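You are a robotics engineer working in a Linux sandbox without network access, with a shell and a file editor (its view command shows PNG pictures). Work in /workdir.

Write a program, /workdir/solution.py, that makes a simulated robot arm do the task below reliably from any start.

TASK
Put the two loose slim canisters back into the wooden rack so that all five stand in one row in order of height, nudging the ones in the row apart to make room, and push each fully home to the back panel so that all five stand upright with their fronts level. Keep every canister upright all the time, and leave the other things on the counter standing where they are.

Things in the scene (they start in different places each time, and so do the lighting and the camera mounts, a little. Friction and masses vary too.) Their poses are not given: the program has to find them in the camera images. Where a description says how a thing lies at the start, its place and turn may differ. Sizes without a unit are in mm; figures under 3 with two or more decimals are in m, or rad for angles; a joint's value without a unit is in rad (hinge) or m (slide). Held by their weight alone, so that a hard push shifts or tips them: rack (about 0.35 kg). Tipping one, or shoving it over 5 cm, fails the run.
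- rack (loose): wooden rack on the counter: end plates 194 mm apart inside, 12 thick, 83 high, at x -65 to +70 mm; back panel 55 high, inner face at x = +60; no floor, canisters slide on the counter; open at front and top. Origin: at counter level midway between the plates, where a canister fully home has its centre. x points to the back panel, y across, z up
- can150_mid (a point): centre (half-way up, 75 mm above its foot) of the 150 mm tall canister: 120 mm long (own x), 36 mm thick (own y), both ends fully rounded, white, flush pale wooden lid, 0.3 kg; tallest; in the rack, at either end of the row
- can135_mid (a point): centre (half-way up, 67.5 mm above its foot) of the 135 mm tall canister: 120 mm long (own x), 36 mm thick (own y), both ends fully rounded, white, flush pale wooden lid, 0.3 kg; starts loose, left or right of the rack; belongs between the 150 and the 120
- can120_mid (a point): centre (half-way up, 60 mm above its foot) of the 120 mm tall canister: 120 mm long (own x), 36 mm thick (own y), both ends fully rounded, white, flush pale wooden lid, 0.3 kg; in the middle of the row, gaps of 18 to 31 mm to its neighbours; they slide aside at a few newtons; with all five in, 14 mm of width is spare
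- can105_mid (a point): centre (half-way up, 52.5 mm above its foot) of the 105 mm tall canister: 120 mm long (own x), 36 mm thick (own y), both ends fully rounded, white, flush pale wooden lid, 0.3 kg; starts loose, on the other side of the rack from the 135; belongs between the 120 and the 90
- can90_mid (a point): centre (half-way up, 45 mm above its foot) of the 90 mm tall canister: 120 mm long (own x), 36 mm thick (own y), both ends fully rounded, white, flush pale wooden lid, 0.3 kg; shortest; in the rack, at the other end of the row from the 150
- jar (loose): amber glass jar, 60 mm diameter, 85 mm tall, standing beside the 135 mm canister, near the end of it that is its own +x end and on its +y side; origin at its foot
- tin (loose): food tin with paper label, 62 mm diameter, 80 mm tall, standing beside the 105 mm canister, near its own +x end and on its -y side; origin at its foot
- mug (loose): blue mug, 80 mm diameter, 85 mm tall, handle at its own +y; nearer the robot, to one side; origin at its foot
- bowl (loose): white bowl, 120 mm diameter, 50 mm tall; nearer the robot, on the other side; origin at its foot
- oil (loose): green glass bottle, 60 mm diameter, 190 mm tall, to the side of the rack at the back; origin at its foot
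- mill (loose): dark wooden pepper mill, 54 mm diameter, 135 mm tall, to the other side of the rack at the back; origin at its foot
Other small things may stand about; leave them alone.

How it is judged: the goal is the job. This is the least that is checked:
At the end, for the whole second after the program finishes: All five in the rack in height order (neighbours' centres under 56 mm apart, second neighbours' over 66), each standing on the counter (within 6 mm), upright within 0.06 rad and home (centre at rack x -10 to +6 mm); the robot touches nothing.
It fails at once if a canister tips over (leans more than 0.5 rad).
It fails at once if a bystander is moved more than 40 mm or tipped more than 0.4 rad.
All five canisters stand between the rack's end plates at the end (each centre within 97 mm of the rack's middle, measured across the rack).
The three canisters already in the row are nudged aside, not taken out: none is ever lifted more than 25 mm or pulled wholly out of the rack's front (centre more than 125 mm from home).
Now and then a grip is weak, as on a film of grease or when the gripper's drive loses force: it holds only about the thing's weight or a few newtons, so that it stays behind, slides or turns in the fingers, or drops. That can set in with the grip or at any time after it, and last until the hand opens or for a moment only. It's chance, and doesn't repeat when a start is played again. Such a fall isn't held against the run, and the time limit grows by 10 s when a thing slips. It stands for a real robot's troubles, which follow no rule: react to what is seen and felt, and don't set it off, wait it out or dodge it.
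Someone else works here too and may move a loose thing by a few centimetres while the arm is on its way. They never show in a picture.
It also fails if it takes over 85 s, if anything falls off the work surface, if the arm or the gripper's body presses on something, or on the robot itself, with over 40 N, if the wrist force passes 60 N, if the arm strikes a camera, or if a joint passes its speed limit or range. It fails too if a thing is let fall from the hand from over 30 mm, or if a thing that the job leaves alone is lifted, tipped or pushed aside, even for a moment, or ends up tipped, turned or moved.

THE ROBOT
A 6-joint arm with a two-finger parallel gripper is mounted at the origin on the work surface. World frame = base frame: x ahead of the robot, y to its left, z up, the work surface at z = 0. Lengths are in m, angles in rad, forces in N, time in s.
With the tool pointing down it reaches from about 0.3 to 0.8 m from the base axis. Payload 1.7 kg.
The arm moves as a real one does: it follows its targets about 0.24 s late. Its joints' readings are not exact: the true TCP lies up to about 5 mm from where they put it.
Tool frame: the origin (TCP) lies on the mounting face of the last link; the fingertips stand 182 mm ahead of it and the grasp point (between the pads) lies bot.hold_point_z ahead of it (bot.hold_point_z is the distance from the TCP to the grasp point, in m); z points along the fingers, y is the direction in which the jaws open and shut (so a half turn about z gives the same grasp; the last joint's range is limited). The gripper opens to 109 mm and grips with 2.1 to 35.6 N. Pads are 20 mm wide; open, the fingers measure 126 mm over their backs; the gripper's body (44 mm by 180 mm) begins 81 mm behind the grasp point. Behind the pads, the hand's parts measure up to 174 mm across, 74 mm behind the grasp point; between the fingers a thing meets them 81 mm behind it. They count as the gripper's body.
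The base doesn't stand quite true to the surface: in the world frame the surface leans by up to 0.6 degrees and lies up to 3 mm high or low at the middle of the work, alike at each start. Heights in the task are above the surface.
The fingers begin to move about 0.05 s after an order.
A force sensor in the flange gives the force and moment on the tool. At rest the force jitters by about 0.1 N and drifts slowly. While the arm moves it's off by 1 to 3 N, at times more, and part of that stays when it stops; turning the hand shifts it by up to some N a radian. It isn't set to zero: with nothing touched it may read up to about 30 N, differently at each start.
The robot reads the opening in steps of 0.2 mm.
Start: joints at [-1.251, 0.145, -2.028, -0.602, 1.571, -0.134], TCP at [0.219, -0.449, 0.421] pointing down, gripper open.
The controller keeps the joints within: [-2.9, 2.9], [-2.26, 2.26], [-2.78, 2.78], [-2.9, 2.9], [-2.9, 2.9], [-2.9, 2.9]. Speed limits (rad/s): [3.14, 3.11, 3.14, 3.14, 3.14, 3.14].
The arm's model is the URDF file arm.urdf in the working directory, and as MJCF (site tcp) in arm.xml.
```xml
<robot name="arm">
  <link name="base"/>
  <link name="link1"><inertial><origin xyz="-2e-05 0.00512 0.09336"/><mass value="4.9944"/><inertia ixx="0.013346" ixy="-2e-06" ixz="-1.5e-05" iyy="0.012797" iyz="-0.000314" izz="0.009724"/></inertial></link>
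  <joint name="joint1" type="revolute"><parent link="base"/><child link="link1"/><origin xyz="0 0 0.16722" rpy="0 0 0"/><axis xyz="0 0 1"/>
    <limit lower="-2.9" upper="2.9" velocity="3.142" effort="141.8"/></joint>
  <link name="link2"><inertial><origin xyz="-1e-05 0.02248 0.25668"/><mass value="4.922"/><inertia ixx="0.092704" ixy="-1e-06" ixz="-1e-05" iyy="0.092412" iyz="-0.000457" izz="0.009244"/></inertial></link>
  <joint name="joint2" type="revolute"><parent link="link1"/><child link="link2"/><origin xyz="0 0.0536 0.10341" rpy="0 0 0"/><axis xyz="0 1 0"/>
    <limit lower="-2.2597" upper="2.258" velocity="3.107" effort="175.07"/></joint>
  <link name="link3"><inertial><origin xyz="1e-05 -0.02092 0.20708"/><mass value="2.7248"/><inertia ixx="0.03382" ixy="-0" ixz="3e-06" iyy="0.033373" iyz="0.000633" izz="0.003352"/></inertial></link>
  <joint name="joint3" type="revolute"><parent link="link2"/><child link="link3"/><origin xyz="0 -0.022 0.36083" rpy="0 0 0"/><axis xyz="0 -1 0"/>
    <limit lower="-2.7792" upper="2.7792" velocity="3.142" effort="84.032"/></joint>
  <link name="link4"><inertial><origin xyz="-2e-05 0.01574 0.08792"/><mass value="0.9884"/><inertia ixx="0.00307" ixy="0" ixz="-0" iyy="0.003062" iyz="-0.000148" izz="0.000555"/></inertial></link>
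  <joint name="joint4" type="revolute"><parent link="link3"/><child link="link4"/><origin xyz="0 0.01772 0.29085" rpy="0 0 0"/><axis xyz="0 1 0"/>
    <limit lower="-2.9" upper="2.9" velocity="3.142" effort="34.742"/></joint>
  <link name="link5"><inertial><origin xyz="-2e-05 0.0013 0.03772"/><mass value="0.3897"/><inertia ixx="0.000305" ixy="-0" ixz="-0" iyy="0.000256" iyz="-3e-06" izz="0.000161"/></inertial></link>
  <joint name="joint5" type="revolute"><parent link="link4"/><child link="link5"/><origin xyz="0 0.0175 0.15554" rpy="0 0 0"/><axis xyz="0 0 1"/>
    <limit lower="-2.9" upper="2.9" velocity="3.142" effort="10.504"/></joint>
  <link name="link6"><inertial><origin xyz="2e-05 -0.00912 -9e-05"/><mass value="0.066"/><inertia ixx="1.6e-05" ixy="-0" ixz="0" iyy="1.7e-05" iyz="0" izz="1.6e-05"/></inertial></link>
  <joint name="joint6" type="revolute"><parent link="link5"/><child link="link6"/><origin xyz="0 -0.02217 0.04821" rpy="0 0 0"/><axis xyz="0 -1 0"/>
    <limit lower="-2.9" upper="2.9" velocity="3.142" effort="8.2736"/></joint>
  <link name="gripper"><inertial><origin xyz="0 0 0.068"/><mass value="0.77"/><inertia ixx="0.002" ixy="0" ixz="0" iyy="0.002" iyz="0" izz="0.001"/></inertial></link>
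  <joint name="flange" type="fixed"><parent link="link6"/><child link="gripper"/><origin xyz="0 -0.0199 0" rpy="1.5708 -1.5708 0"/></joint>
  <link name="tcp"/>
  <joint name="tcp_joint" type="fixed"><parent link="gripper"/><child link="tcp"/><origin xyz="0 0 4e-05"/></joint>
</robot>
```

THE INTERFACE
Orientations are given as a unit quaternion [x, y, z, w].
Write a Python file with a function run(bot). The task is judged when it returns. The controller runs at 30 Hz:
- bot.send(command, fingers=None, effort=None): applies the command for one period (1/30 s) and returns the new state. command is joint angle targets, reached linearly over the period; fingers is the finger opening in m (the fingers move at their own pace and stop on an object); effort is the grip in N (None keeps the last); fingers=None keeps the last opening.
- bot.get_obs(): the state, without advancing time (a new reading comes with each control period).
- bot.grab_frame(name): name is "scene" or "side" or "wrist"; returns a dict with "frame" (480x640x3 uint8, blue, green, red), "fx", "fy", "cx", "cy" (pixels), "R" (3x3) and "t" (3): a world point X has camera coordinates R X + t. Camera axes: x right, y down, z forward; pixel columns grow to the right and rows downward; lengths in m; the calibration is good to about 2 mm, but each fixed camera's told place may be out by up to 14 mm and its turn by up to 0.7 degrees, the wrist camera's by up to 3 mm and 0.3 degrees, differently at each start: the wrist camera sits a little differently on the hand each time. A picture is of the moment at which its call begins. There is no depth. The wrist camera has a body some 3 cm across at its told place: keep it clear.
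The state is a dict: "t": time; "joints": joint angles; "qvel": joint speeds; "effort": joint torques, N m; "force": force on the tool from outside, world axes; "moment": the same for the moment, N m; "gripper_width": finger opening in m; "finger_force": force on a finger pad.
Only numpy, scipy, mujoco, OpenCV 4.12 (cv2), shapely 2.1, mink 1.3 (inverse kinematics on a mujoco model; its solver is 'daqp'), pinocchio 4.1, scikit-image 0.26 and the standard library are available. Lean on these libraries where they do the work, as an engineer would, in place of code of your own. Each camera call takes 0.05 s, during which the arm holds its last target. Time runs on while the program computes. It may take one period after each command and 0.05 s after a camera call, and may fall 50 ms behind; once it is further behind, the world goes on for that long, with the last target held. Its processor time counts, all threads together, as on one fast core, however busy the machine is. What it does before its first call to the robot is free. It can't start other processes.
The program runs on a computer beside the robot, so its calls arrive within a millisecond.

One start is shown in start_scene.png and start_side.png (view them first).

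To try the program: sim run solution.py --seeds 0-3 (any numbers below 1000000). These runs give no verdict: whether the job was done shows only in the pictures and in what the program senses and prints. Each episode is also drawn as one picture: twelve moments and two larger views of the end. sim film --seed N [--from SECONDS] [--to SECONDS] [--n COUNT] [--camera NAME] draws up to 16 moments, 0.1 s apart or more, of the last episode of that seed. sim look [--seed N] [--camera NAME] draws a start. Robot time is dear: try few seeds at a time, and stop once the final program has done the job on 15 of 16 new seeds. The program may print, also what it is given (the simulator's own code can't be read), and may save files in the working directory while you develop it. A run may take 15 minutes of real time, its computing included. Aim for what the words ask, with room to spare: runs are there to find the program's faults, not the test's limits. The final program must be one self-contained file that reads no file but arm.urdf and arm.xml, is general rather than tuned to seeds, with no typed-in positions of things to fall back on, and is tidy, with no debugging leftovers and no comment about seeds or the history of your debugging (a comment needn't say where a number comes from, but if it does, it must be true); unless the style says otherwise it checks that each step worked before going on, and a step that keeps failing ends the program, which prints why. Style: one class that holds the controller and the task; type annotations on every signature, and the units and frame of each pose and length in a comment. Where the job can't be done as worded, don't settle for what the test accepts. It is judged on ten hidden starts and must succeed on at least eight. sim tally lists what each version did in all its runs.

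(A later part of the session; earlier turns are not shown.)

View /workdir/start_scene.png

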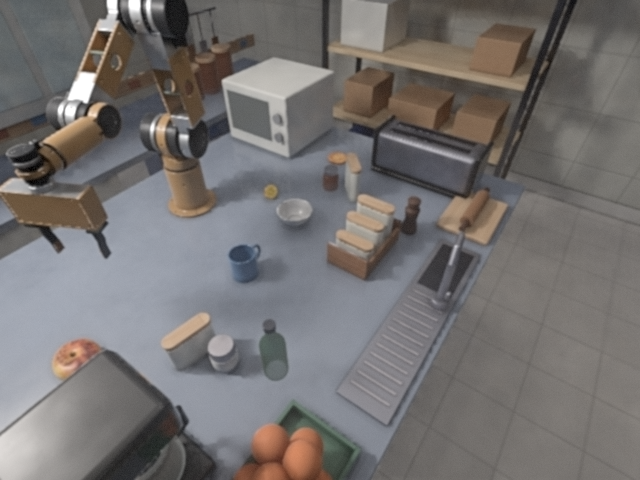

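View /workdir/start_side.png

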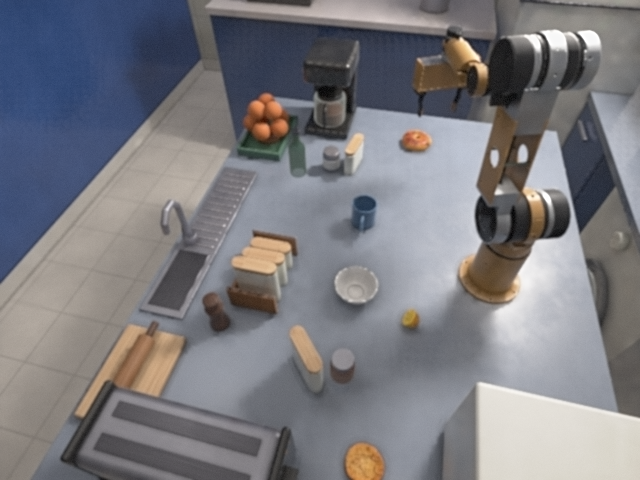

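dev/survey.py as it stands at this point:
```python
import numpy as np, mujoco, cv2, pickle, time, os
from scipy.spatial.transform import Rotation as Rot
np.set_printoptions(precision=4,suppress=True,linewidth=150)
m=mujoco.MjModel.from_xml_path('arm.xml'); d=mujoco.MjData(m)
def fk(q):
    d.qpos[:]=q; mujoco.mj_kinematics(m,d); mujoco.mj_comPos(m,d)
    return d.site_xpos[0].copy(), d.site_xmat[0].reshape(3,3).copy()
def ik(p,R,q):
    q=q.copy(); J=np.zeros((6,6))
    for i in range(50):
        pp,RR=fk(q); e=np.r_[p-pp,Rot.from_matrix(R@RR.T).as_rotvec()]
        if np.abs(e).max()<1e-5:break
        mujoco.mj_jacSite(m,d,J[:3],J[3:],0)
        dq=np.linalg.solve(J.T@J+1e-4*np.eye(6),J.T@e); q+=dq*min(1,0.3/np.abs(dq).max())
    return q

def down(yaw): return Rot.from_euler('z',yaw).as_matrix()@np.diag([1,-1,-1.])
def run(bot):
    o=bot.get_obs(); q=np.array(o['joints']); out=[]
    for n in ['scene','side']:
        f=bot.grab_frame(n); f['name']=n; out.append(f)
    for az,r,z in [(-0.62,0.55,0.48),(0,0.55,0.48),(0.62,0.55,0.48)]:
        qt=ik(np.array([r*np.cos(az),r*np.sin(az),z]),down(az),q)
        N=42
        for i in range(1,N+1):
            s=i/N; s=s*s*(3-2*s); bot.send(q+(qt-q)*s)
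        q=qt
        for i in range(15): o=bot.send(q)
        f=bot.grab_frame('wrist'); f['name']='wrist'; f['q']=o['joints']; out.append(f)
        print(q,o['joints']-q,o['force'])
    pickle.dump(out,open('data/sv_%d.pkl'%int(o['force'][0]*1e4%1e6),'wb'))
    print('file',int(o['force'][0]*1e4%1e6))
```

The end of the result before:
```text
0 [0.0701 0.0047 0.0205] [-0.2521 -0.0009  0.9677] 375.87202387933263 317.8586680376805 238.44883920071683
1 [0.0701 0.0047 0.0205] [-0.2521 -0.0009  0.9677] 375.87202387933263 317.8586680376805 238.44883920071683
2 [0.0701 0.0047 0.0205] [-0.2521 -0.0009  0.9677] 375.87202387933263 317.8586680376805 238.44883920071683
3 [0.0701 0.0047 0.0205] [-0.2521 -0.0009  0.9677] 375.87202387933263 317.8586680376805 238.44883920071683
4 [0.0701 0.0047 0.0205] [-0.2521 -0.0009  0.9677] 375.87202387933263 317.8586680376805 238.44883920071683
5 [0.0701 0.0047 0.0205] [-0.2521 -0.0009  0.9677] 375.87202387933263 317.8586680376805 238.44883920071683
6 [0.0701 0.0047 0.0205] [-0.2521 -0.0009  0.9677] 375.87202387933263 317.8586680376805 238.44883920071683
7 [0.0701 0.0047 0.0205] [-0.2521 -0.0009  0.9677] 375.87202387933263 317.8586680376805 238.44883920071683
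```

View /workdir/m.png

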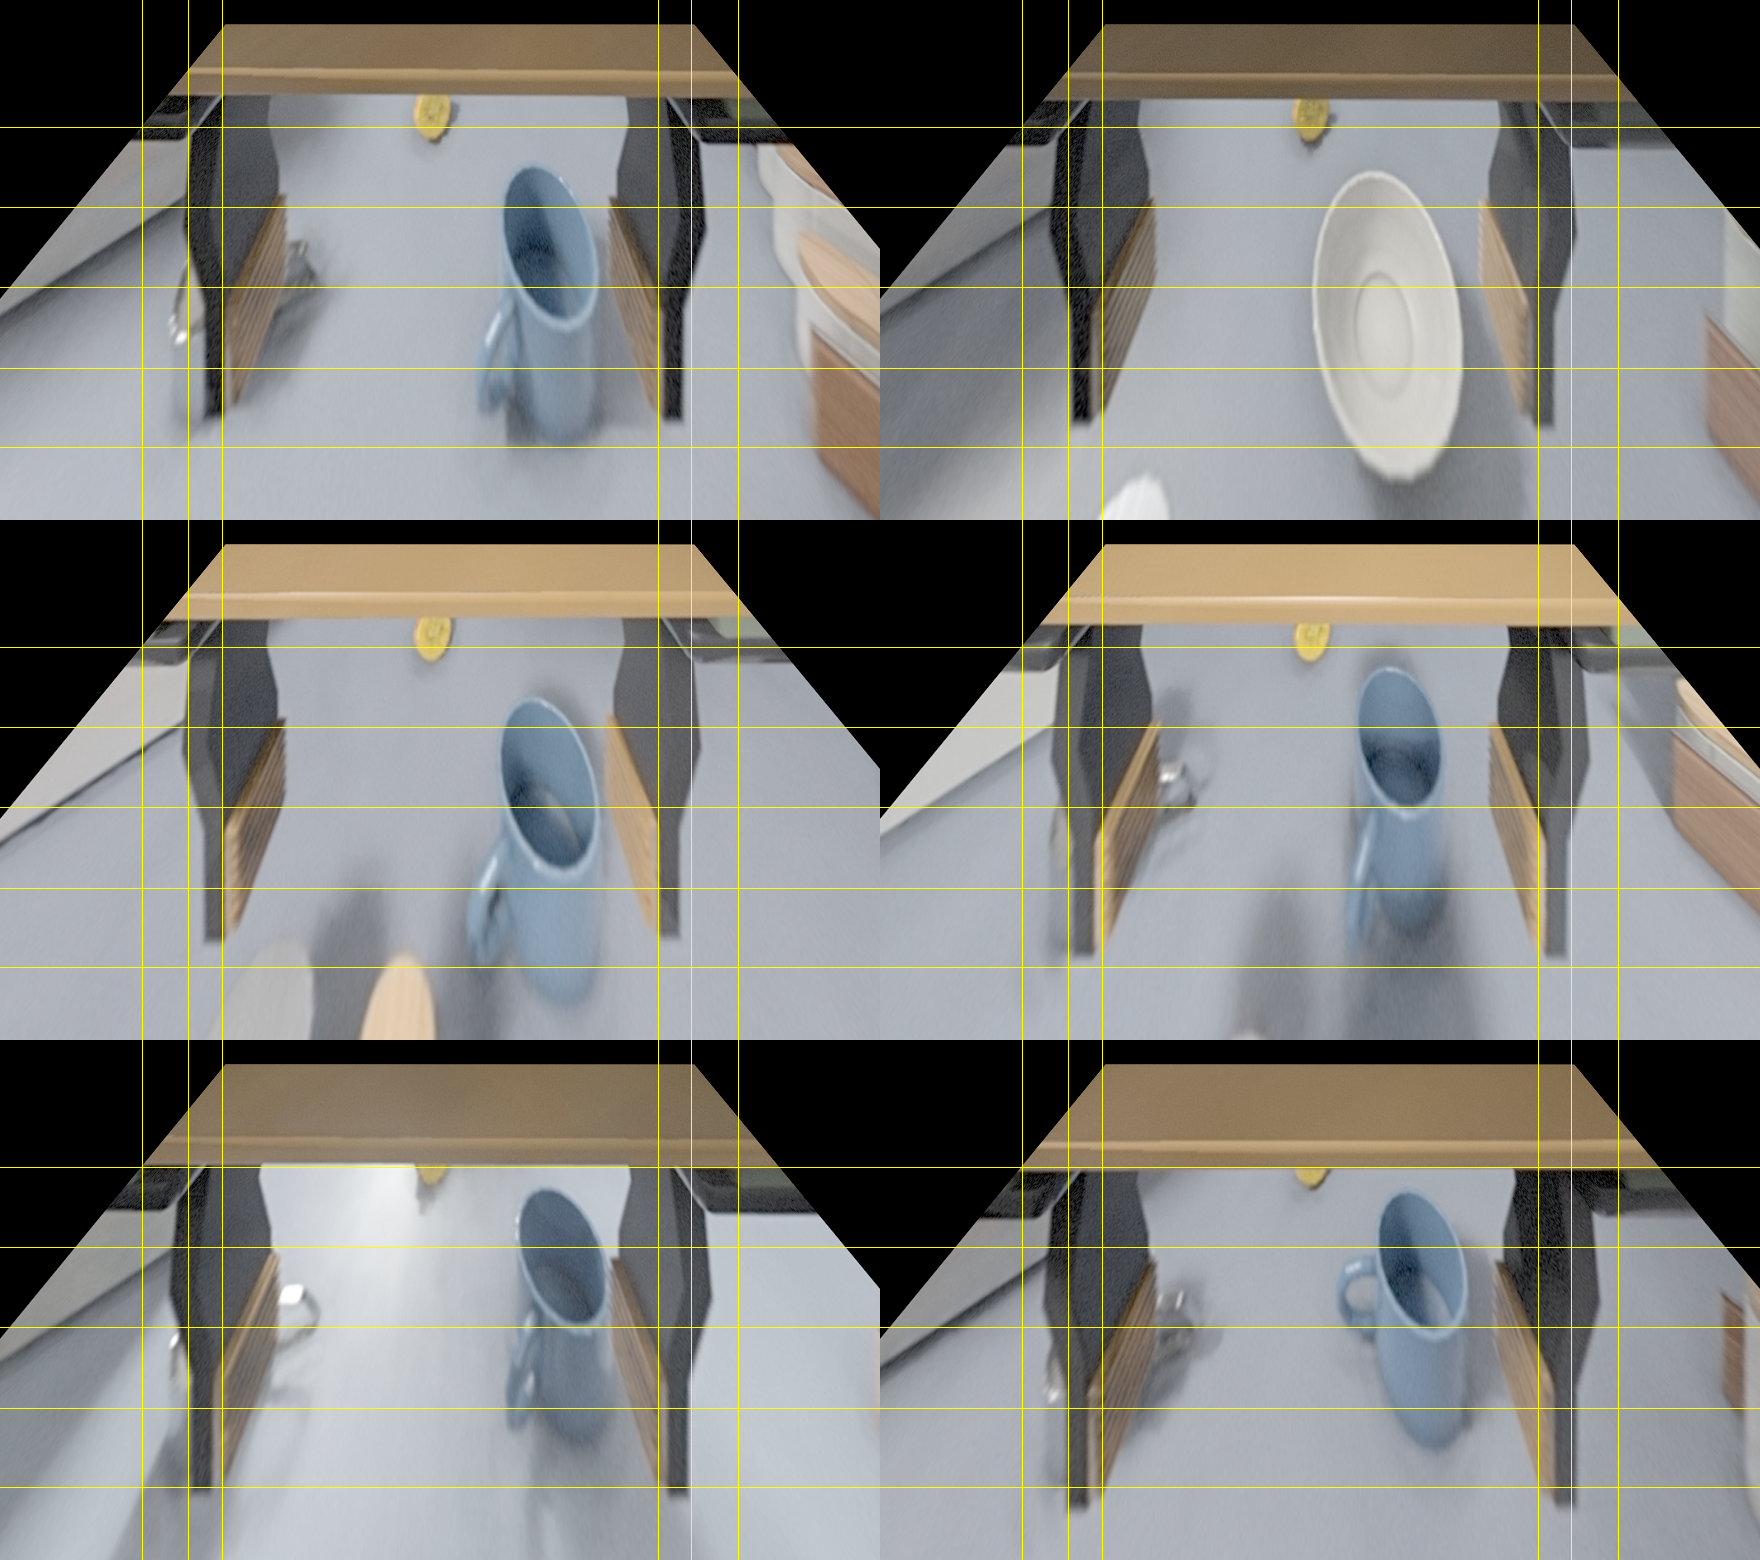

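```bash
cd /workdir; cat > dev/vis.py <<'E'
import cv2, numpy as np
from typing import Any
Array = np.ndarray
View = dict[str, Any]
HEIGHTS=(150,135,120,105,90)
HALF_LEN, RADIUS, LID_BAND = 0.060, 0.018, 0.008
TIP_Z=0.182

def rot2(yaw):
    c,s=np.cos(yaw),np.sin(yaw); return np.array([[c,-s],[s,c]])
def stadium(grow=0.0,n=13):
    a=np.linspace(-np.pi/2,np.pi/2,n)
    end=np.c_[HALF_LEN-RADIUS+(RADIUS+grow)*np.cos(a),(RADIUS+grow)*np.sin(a)]
    return np.r_[end,-end]
def prism(outline,low,high):
    return np.array([[x,y,z] for z in (low,high) for x,y in outline])
def box(x,y,z): return np.array([[a,b,c] for a in x for b in y for c in z])
def plate(side):
    a=np.linspace(0,np.pi,7)
    prof=np.r_[np.c_[0.006*np.cos(a),0.077+0.006*np.sin(a)],[[-0.006,0],[0.006,0]]]
    return np.array([[x,side*0.103+y,z] for x in (-0.065,0.070) for y,z in prof])
RACK=[plate(1),plate(-1),box((0.060,0.070),(-0.103,0.103),(0,0.055))]
def lid(h): return [prism(stadium(),h/1000-LID_BAND,h/1000)]
def body(h): return prism(stadium(),0,h/1000)
def place(pts,pose):
    return np.c_[pts[:,:2]@rot2(pose[3]).T+pose[:2],pts[:,2]+pose[2]]
def project(view,pts):
    h=pts@view['P'][:,:3].T+view['P'][:,3]
    return h[:,:2]/h[:,2:]
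def paint(mask,view,pts,grow):
    hull=cv2.convexHull(project(view,pts).round().astype(np.int32))
    cv2.fillConvexPoly(mask,hull,1); cv2.polylines(mask,[hull],True,1,2*grow+1)
def make_view(shot,tcp,turn,opening,white=None):
    K=np.array([[shot['fx'],0,shot['cx']],[0,shot['fy'],shot['cy']],[0,0,1]])
    R,t=np.asarray(shot['R']),np.asarray(shot['t'])
    view={'P':K@np.c_[R,t],'eye':-R.T@t,'frame':shot['frame']}
    b,g,r=cv2.split(cv2.GaussianBlur(shot['frame'].astype(np.float32),(0,0),0.8)+8)
    warm=cv2.log(r/b); green=cv2.log(g/cv2.sqrt(r*b))
    if white is None: white=np.median(warm[:270:4,::4]),np.median(green[:270:4,::4])
    view['white']=white
    view['warm'],view['green'],view['light']=warm-white[0],green-white[1],g
    view['wood']=view['warm']*g
    view['pale']=(view['warm']+4*view['green'])*g
    hand=np.zeros(g.shape,np.uint8); w=opening/2
    parts=[box((-0.022,0.022),(-0.09,0.09),(0.07,0.092))]
    for s in (1,-1):
        parts+=[np.r_[box((-0.01,0.01),(s*w,s*(w+0.0085)),(0.15,TIP_Z)),box((-0.012,0.012),(s*w,s*(w+0.013)),(0.09,0.135))],
                box((-0.012,0.012),(s*w,s*(w+0.035)),(0.09,0.105))]
    for p in parts: paint(hand,view,p@turn.T+tcp,12)
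    hand[:3]=hand[-3:]=hand[:,:3]=hand[:,-3:]=1
    view['hand']=hand
    return view
def sample(img,px,border=0):
    px=px.astype(np.float32)
    if px.ndim==2: return sample(img,px[:,None],border)[:,0]
    return cv2.remap(img,px,None,cv2.INTER_LINEAR if img.dtype==np.float32 else cv2.INTER_NEAREST,borderValue=border)
def outline(view,parts,pose):
    pts,nrm=[],[]
    hulls=[]
    for part in parts:
        px=project(view,place(part,pose)).astype(np.float32)
        idx=cv2.convexHull(px,returnPoints=False)[:,0]; hulls.append((idx,px[idx]))
    for k,(part,(idx,ring)) in enumerate(zip(parts,hulls)):
        edge=np.roll(ring,-1,0)-ring; length=np.linalg.norm(edge,axis=1)+1e-9
        ends=np.cumsum(length); s=np.arange(0,ends[-1],max(4.0,ends[-1]/120))
        i=np.searchsorted(ends,s); f=(1-(ends[i]-s)/length[i])[:,None]
        p=part[idx[i]]*(1-f)+part[np.roll(idx,-1)[i]]*f
        n=np.c_[edge[i,1],-edge[i,0]]/length[i,None]
        px=ring[i]+edge[i]*f+3*n
        keep=np.ones(len(p),bool)
        for j,(_,other) in enumerate(hulls):
            if j!=k: keep&=np.array([cv2.pointPolygonTest(other,(float(u),float(v)),False)<0 for u,v in px])
        pts.append(p[keep]); nrm.append(n[keep])
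    return np.concatenate(pts),np.concatenate(nrm)
def fit(view,parts,pose,channel,hidden,free_z,reaches=(12,6,3,3)):
    pose=np.array(pose,float); img=view[channel]
    free=[0,1,2,3] if free_z else [0,1,3]
    for reach in reaches:
        pts,nrm=outline(view,parts,pose)
        px=project(view,place(pts,pose))
        seen=sample(hidden,px,1)==0
        if seen.sum()<0.25*len(seen) : return pose,0.0,None
        pts,nrm,px=pts[seen],nrm[seen],px[seen]
        steps=np.arange(-reach-2,reach+3)
        line=px[:,None]+steps[None,:,None]*nrm[:,None]
        prof=sample(img,line)
        drop=(prof[:,:-2]-prof[:,2:])*(sample(hidden,line,1)[:,1:-1]==0)
        k=np.argmax(drop[:,1:-1]*(1-0.4*(steps[2:-2]/reach)**2),1)+1; row=np.arange(len(k))
        a,b,c=drop[row,k-1],drop[row,k],drop[row,k+1]
        miss=steps[k+1]+np.clip(0.5*(a-c)/np.minimum(a-2*b+c,-1e-6),-1,1)
        strength=np.clip((b-5)/15,0,1)
        J=np.stack([((project(view,place(pts,pose+1e-5*np.eye(4)[i]))-px)*nrm).sum(1)/1e-5 for i in free],1)
        step=np.zeros(len(free))
        for scale in (reach,reach/2,reach/4,reach/4):
            w=strength/(1+((miss-J@step)/scale)**2)**2
            step=np.linalg.solve(J.T@(J*w[:,None])+np.diag([1e4,1e4,1e4,1e2])[free][:,free],J.T@(w*miss))
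        pose[free]+=step
    good=(np.abs(miss-J@step)<1.2)&(strength>0.15)
    return pose,float(good.mean()),(px+miss[:,None]*nrm,good)
def rectify(view,img,z,corner,size,cell,border=0):
    A=np.array([[0,cell,corner[0]],[cell,0,corner[1]],[0,0,z],[0,0,1]])
    return cv2.warpPerspective(img,view['P']@A,(size[1],size[0]),flags=cv2.INTER_LINEAR|cv2.WARP_INVERSE_MAP,borderValue=border)
def lid_candidates(view,z):
    cell=0.003; half=min(0.45,view['eye'][2]-z+0.06); n=int(2*half/cell); corner=view['eye'][:2]-half
    sign=np.where((view['warm']>0.28)&(view['green']>0.0),1,-1).astype(np.float32)*(view['hand']==0)
    top=rectify(view,sign,z,corner,(n,n),cell)
    g=np.mgrid[-23:24,-23:24].transpose(1,2,0)*cell
    yaws=np.arange(0,np.pi,np.pi/18); scores=[]
    for yaw in yaws:
        l=np.abs(g@rot2(yaw)); d=np.hypot(np.maximum(l[...,0]-HALF_LEN+RADIUS,0),l[...,1])-RADIUS
        inner,ring=d<-0.001,(d>0.001)&(d<0.008)
        scores.append(cv2.filter2D(top,-1,(0.65*inner/inner.sum()-0.35*ring/ring.sum()).astype(np.float32),borderType=cv2.BORDER_CONSTANT))
    best,which=np.max(scores,0),np.argmax(scores,0); out=[]
    while best.max()>0.45 and len(out)<7:
        i,j=np.unravel_index(best.argmax(),best.shape); yaw=yaws[which[i,j]]
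        out.append(np.r_[corner+cell*np.array([i,j]),0,yaw])
        cv2.fillConvexPoly(best,(stadium(0.008)@rot2(yaw).T/cell+(i,j))[:,::-1].round().astype(np.int32),0)
    return out
E
cat > dev/t1.py <<'E'
import sys; sys.path.insert(0,'dev')
from survey import *
from vis import *
import vis
rows=[]
for i in range(8):
    F=pickle.load(open(f'data/s{i}.pkl','rb'))[2:]
    ims=[]
    for k,f in enumerate(F):
        t0=time.process_time()
        p,R=fk(f['q']); v=make_view(f,p,R,0.109); im=f['frame'].copy(); t1=time.process_time()
        C=lid_candidates(v,0.12); t2=time.process_time(); L={}
        for c in C:
            pose,q,dbg=fit(v,lid(120),c,'pale',v['hand'],True)
            if dbg is None: continue
            h=120+pose[2]*1000
            print(i,k,'xy',pose[:2],'h %.1f yaw %.1f q %.2f'%(h,np.degrees(pose[3]),q))
            hh=min(HEIGHTS,key=lambda a:abs(a-h))
            if q>.6: pose[2]=(h-hh)/1000; L[hh]=pose
            for (u,w),g in zip(*dbg): cv2.circle(im,(int(round(u)),int(round(w))),1,(0,255,0) if g else (0,0,255),-1)
        t3=time.process_time()
        if k==1 and 120 in L and 90 in L:
            hid=v['hand'].copy()
            for hh in L: paint(hid,v,place(body(hh),L[hh]),3)
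            y=(L[120][3]+np.pi/2)%np.pi-np.pi/2
            res=[fit(v,RACK,np.r_[L[120][:2]+rot2(y)@[0.003,dy],(L[120][2]+L[90][2])/2,y],'wood',hid,False) for dy in (-.012,0,.012)]
            print('  rack',[(r[0],round(r[1],2)) for r in res])
            pose,q,dbg=max(res,key=lambda r:r[1])
            for hh in (150,120,90):
                if hh in L: print('   in rack',hh,(L[hh][:2]-pose[:2])@rot2(pose[3])*1000,np.degrees((L[hh][3]-pose[3]+np.pi/2)%np.pi-np.pi/2).round(1))
            for (u,w),g in zip(*dbg): cv2.circle(im,(int(round(u)),int(round(w))),1,(255,255,0) if g else (255,0,255),-1)
        #print(t1-t0,t2-t1,t3-t2,time.process_time()-t3)
        im[cv2.morphologyEx(v['hand'],cv2.MORPH_GRADIENT,np.ones((2,2)))>0]=255
        ims.append(im)
    rows.append(np.hstack(ims[::-1]))
print(t1-t0,t2-t1,t3-t2)
cv2.imwrite('m0.png',np.vstack(rows[:4]));cv2.imwrite('m1.png',np.vstack(rows[4:]))
E
python dev/t1.py
```

View /workdir/m0.png

```text
0 0 xy [ 0.3425 -0.2676] h 114.2 yaw 76.3 q 0.87
0 0 xy [ 0.5359 -0.1319] h 167.1 yaw 167.5 q 0.84
0 0 xy [ 0.5164 -0.032 ] h 95.9 yaw 76.3 q 0.33
0 0 xy [ 0.5572 -0.0423] h 117.5 yaw 138.4 q 0.33
0 1 xy [ 0.5527 -0.0588] h 121.0 yaw 167.0 q 1.00
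0 1 xy [0.5676 0.0001] h 95.8 yaw 167.4 q 1.00
0 1 xy [0.5474 0.1718] h 104.1 yaw 157.1 q 1.00
0 1 xy [ 0.5397 -0.1218] h 155.1 yaw 167.2 q 1.00
  rack [(array([ 0.5549, -0.0604,  0.0034, -0.2206]), 0.95), (array([ 0.5549, -0.0604,  0.0034, -0.2207]), 0.95), (array([ 0.5549, -0.0604,  0.0034, -0.2206]), 0.95)]
   in rack 150 [ -1.3383 -63.225 ] -0.2
   in rack 120 [-2.4322  1.0524] -0.3
   in rack 90 [-0.7973 61.7944] -0.0
0 2 xy [0.549  0.1665] h 106.4 yaw 157.0 q 1.00
0 2 xy [0.5681 0.0124] h 107.2 yaw 167.6 q 1.00
1 0 xy [ 0.5617 -0.2509] h 101.7 yaw 136.4 q 1.00
1 0 xy [ 0.6223 -0.078 ] h 48.8 yaw 10.3 q 0.93
1 1 xy [ 0.6129 -0.1118] h 92.0 yaw 10.7 q 1.00
1 1 xy [ 0.6032 -0.0559] h 123.4 yaw 10.8 q 1.00
1 1 xy [ 0.5489 -0.2764] h 77.8 yaw 135.9 q 0.77
1 1 xy [0.5912 0.0056] h 154.8 yaw 10.9 q 1.00
  rack [(array([ 0.6061, -0.0574, -0.0044,  0.1912]), 0.46), (array([ 0.6047, -0.0497, -0.0044,  0.1915]), 0.66), (array([ 0.6047, -0.0497, -0.0044,  0.1914]), 0.66)]
   in rack 150 [-2.646  56.9177] -0.1
   in rack 120 [-2.5852 -5.7694] -0.2
   in rack 90 [ -97.8966 -211.9204] -55.1
1 2 xy [0.4448 0.415 ] h 135.1 yaw 147.8 q 1.00
2 0 xy [ 0.6165 -0.162 ] h 143.8 yaw 169.1 q 0.62
2 0 xy [ 0.5904 -0.0824] h 93.9 yaw 82.1 q 0.47
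2 0 xy [ 0.4154 -0.1979] h 140.6 yaw 36.8 q 0.98
2 0 xy [ 0.6144 -0.1366] h 136.1 yaw 139.6 q 0.23
2 1 xy [ 0.6382 -0.0477] h 99.6 yaw 169.0 q 0.90
2 1 xy [ 0.6251 -0.1073] h 123.5 yaw 168.9 q 0.99
2 1 xy [ 0.6142 -0.1642] h 156.6 yaw 168.9 q 0.98
2 1 xy [ 0.671  -0.0754] h 120.3 yaw 79.5 q 0.43
2 2 xy [0.4288 0.3389] h 106.0 yaw 38.3 q 1.00
3 0 xy [ 0.469  -0.4353] h 110.4 yaw 44.4 q 1.00
3 0 xy [ 0.5747 -0.1745] h 151.0 yaw -1.4 q 0.44
3 0 xy [ 0.5334 -0.1015] h 93.2 yaw 98.7 q 0.36
3 0 xy [ 0.5684 -0.063 ] h 97.2 yaw 1.4 q 0.53
3 0 xy [ 0.6108 -0.1199] h 121.3 yaw 117.2 q 0.28
3 0 xy [ 0.5733 -0.1195] h 120.7 yaw 1.5 q 0.31
3 1 xy [ 0.5693 -0.06  ] h 97.8 yaw 1.6 q 1.00
3 1 xy [ 0.5725 -0.1222] h 125.4 yaw 1.6 q 0.99
3 1 xy [ 0.5738 -0.1773] h 158.0 yaw 1.8 q 0.98
3 1 xy [0.4807 0.304 ] h 138.7 yaw 96.3 q 0.90
3 2 xy [0.48   0.2973] h 138.2 yaw 98.8 q 1.00
4 0 xy [ 0.4123 -0.5101] h 101.5 yaw 92.9 q 0.99
4 1 xy [0.6271 0.0733] h 115.3 yaw 169.4 q 0.92
4 1 xy [0.6147 0.0145] h 90.3 yaw 169.2 q 1.00
4 1 xy [0.6378 0.1311] h 147.6 yaw 169.2 q 0.97
  rack [(array([ 0.6279,  0.0702, -0.0022, -0.1894]), 0.85), (array([ 0.6279,  0.0702, -0.0022, -0.1894]), 0.85), (array([ 0.6279,  0.0702, -0.0022, -0.1893]), 0.84)]
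   in rack 150 [-1.8091 61.6857] 0.1
   in rack 120 [-1.3938  2.8521] 0.3
   in rack 90 [ -2.4766 -57.2139] 0.0
4 2 xy [0.5099 0.4917] h 140.0 yaw 5.8 q 1.00
4 2 xy [0.5895 0.0763] h 109.8 yaw 64.1 q 0.37
4 2 xy [0.6403 0.1239] h 138.4 yaw 169.9 q 0.68
4 2 xy [0.6289 0.0691] h 87.5 yaw 31.6 q 0.28
5 0 xy [ 0.5106 -0.3819] h 136.7 yaw 153.3 q 1.00
5 1 xy [0.6026 0.0795] h 118.7 yaw 174.1 q 1.00
5 1 xy [0.6085 0.1355] h 89.3 yaw 174.1 q 1.00
5 1 xy [0.5979 0.0186] h 152.9 yaw 174.0 q 1.00
  rack [(array([ 0.6058,  0.0736, -0.001 , -0.1044]), 0.67), (array([ 0.6058,  0.0736, -0.001 , -0.1042]), 0.67), (array([ 0.6058,  0.0736, -0.001 , -0.1046]), 0.67)]
   in rack 150 [ -2.1079 -55.5552] -0.0
   in rack 120 [-3.8257  5.4893] 0.1
   in rack 90 [-3.8029 61.8444] 0.1
5 2 xy [0.5667 0.3928] h 103.2 yaw 145.3 q 1.00
5 2 xy [0.6074 0.1355] h 93.0 yaw 173.6 q 0.97
5 2 xy [0.6006 0.0916] h 137.4 yaw -5.9 q 1.00
6 0 xy [ 0.5003 -0.2712] h 137.7 yaw 76.9 q 1.00
6 0 xy [ 0.5897 -0.1664] h 92.7 yaw -3.7 q 0.79
6 1 xy [ 0.605  -0.0423] h 124.2 yaw -3.6 q 0.98
6 1 xy [0.6097 0.021 ] h 94.9 yaw -3.5 q 0.97
6 1 xy [ 0.4953 -0.2847] h 131.5 yaw 76.9 q 0.92
6 1 xy [ 0.5994 -0.0985] h 151.8 yaw -3.6 q 0.96
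6 1 xy [ 0.6534 -0.0906] h 67.0 yaw 87.2 q 0.45
  rack [(array([ 0.6061, -0.042 ,  0.0045, -0.0618]), 0.61), (array([ 0.6063, -0.0389,  0.0045, -0.0631]), 0.75), (array([ 0.6063, -0.0389,  0.0045, -0.0631]), 0.75)]
   in rack 150 [ -3.1454 -59.9402] 0.0
   in rack 120 [-1.0462 -3.5088] 0.0
   in rack 90 [-0.4143 59.9583] 0.1
6 2 xy [0.5618 0.376 ] h 107.0 yaw 90.1 q 0.99
6 2 xy [0.5763 0.1377] h 155.7 yaw -3.7 q 0.72
7 0 xy [ 0.5653 -0.3444] h 135.9 yaw 121.3 q 1.00
7 1 xy [ 0.6475 -0.0066] h 125.0 yaw 172.7 q 1.00
7 1 xy [0.5053 0.2125] h 101.8 yaw 87.6 q 0.92
7 1 xy [ 0.6386 -0.0664] h 95.7 yaw 173.0 q 0.97
7 1 xy [0.6547 0.0565] h 151.9 yaw 172.7 q 1.00
  rack [(array([ 0.6481, -0.0071,  0.0054, -0.1236]), 0.88), (array([ 0.6481, -0.0071,  0.0054, -0.1236]), 0.87), (array([ 0.6491,  0.0006,  0.0054, -0.1235]), 0.51)]
   in rack 150 [-1.349  63.9528] -0.2
   in rack 120 [-0.6798  0.442 ] -0.2
   in rack 90 [ -2.1502 -60.012 ] 0.0
7 2 xy [0.5076 0.2066] h 106.4 yaw 88.2 q 0.99
0.011718708000000078 0.24193572100000083 0.01002279799999961
```

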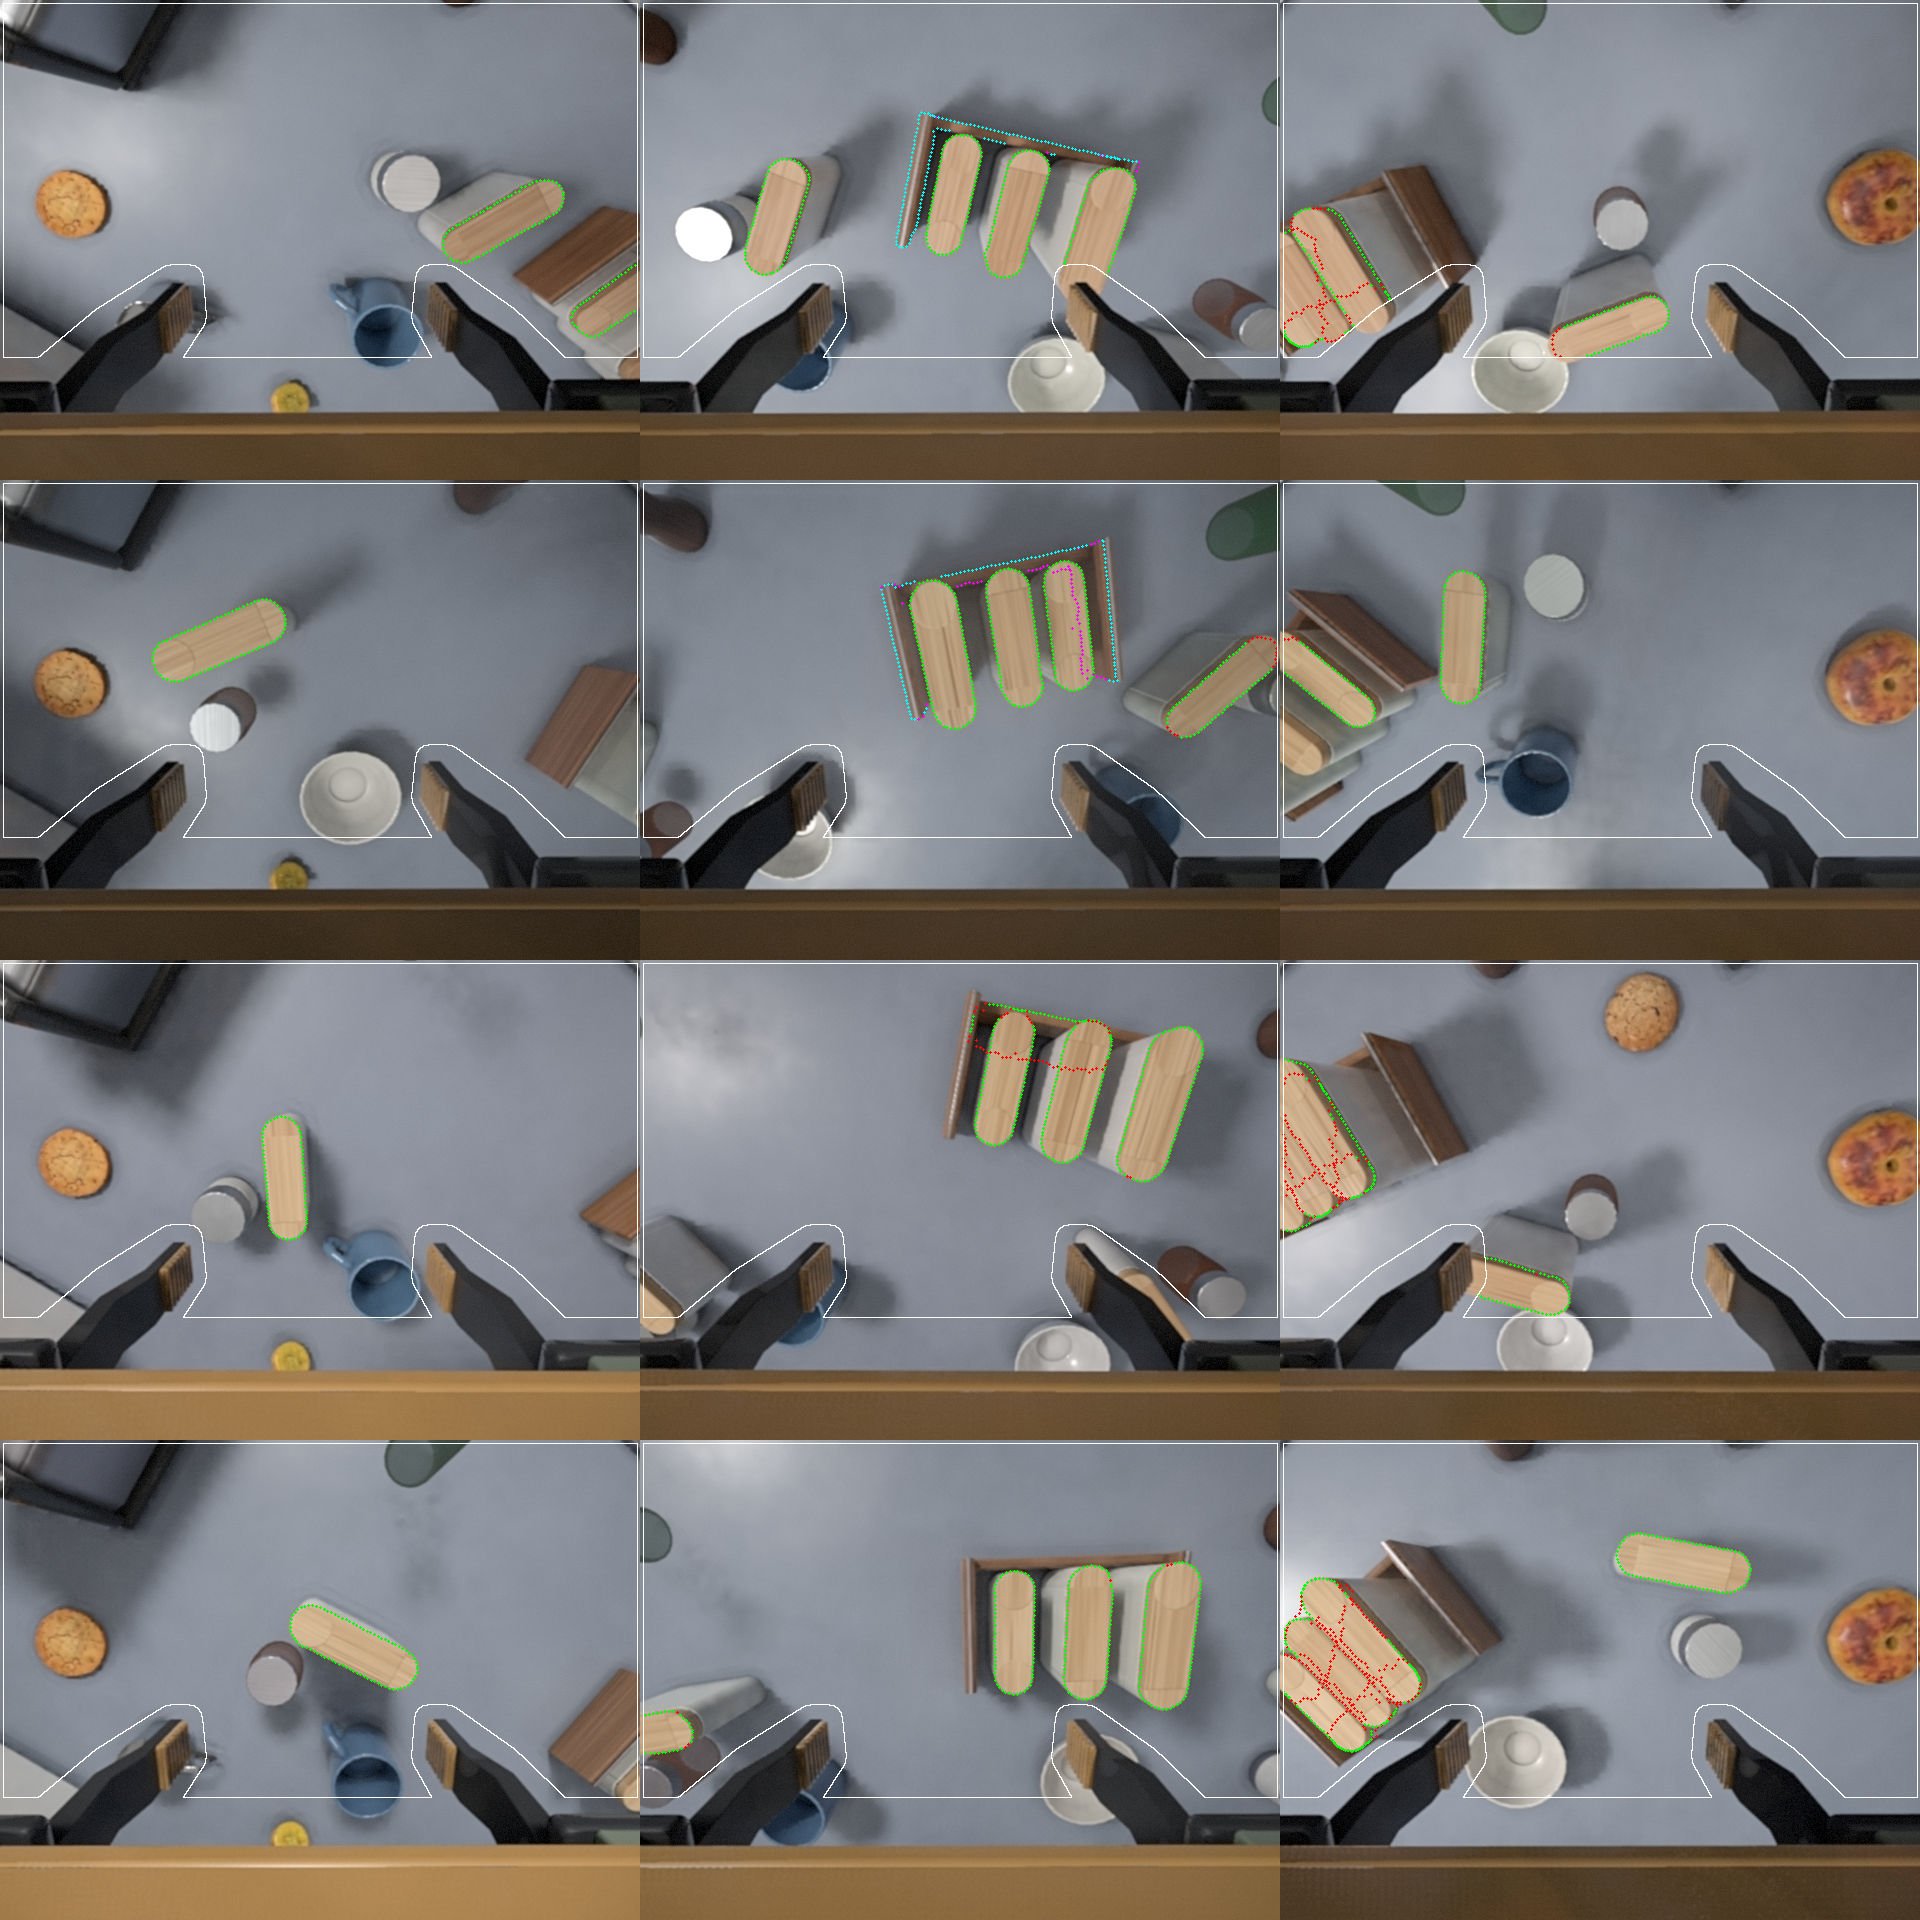

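```bash
cd /workdir; cat > dev/t2.py <<'E'
import sys; sys.path.insert(0,'dev')
from survey import *
from vis import *
import vis
data=[]
for i in range(8):
    F=pickle.load(open(f'data/s{i}.pkl','rb'))[2:]
    for k,f in enumerate(F):
        p,R=fk(f['q']); v=make_view(f,p,R,0.109)
        for c in lid_candidates(v,0.12):
            pose,q,dbg=fit(v,lid(120),c,'pale',v['hand'],True)
            if q>0.89 and len(dbg[1])>68:
                h=120+pose[2]*1000; hh=min(HEIGHTS,key=lambda a:abs(a+4-h)); pose[2]=(h-hh)/1000
                data.append((i,k,v,hh,pose))
for ch in ['pale','wood','logw']:
  for band in (0.0001,0.004,0.006,0.008,0.010,0.012):
    vis.LID_BAND=band; Z={};res=[]
    for i,k,v,hh,pose in data:
        v['logw']=(v['warm']+4*v['green'])*150
        p,q,dbg=fit(v,lid(hh),pose,ch,v['hand'],True,(4,3,3))
        Z.setdefault((i,k),[]).append(p[2]*1000); res.append(q)
    e=np.concatenate([np.array(z)-np.mean(z) for z in Z.values() if len(z)>2])
    print(ch,band,'scatter %.2f mean %.1f q %.3f'%(e.std(),np.mean(np.concatenate(list(Z.values()))),np.mean(res)))
# profile pictures
i,k,v,hh,pose=data[3]
ims=[]
for i,k,v,hh,pose in [data[j] for j in (2,3,4,9,12,20)]:
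    c=project(v,np.array([[pose[0],pose[1],hh/1000]]))[0]
    a=cv2.getRectSubPix(v['frame'],(120,170),tuple(map(float,c.round())))
    b=cv2.getRectSubPix(v['pale'],(120,170),tuple(map(float,c.round())))
    b=cv2.applyColorMap(np.clip(b*1.7+20,0,255).astype(np.uint8),cv2.COLORMAP_TURBO)
    ims.append(cv2.resize(np.vstack([a,b]),None,fx=2.7,fy=2.7,interpolation=cv2.INTER_NEAREST))
cv2.imwrite('m.png',np.hstack(ims))
E
python dev/t2.py
```

View /workdir/m.png

```text
pale 0.0001 scatter 2.98 mean 5.1 q 0.913
pale 0.004 scatter 2.71 mean 4.1 q 0.945
pale 0.006 scatter 2.76 mean 3.7 q 0.976
pale 0.008 scatter 2.64 mean 2.7 q 0.988
pale 0.01 scatter 2.86 mean 1.7 q 0.975
pale 0.012 scatter 3.29 mean 0.8 q 0.950
wood 0.0001 scatter 3.57 mean 6.9 q 0.893
wood 0.004 scatter 3.25 mean 5.9 q 0.919
wood 0.006 scatter 3.16 mean 5.6 q 0.942
wood 0.008 scatter 3.07 mean 5.1 q 0.976
wood 0.01 scatter 2.83 mean 4.1 q 0.972
wood 0.012 scatter 3.07 mean 3.4 q 0.946
logw 0.0001 scatter 7.55 mean 13.4 q 0.726
logw 0.004 scatter 6.61 mean 13.6 q 0.791
logw 0.006 scatter 6.20 mean 12.8 q 0.802
logw 0.008 scatter 6.31 mean 12.2 q 0.834
logw 0.01 scatter 6.58 mean 10.8 q 0.855
logw 0.012 scatter 7.00 mean 9.6 q 0.864
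```

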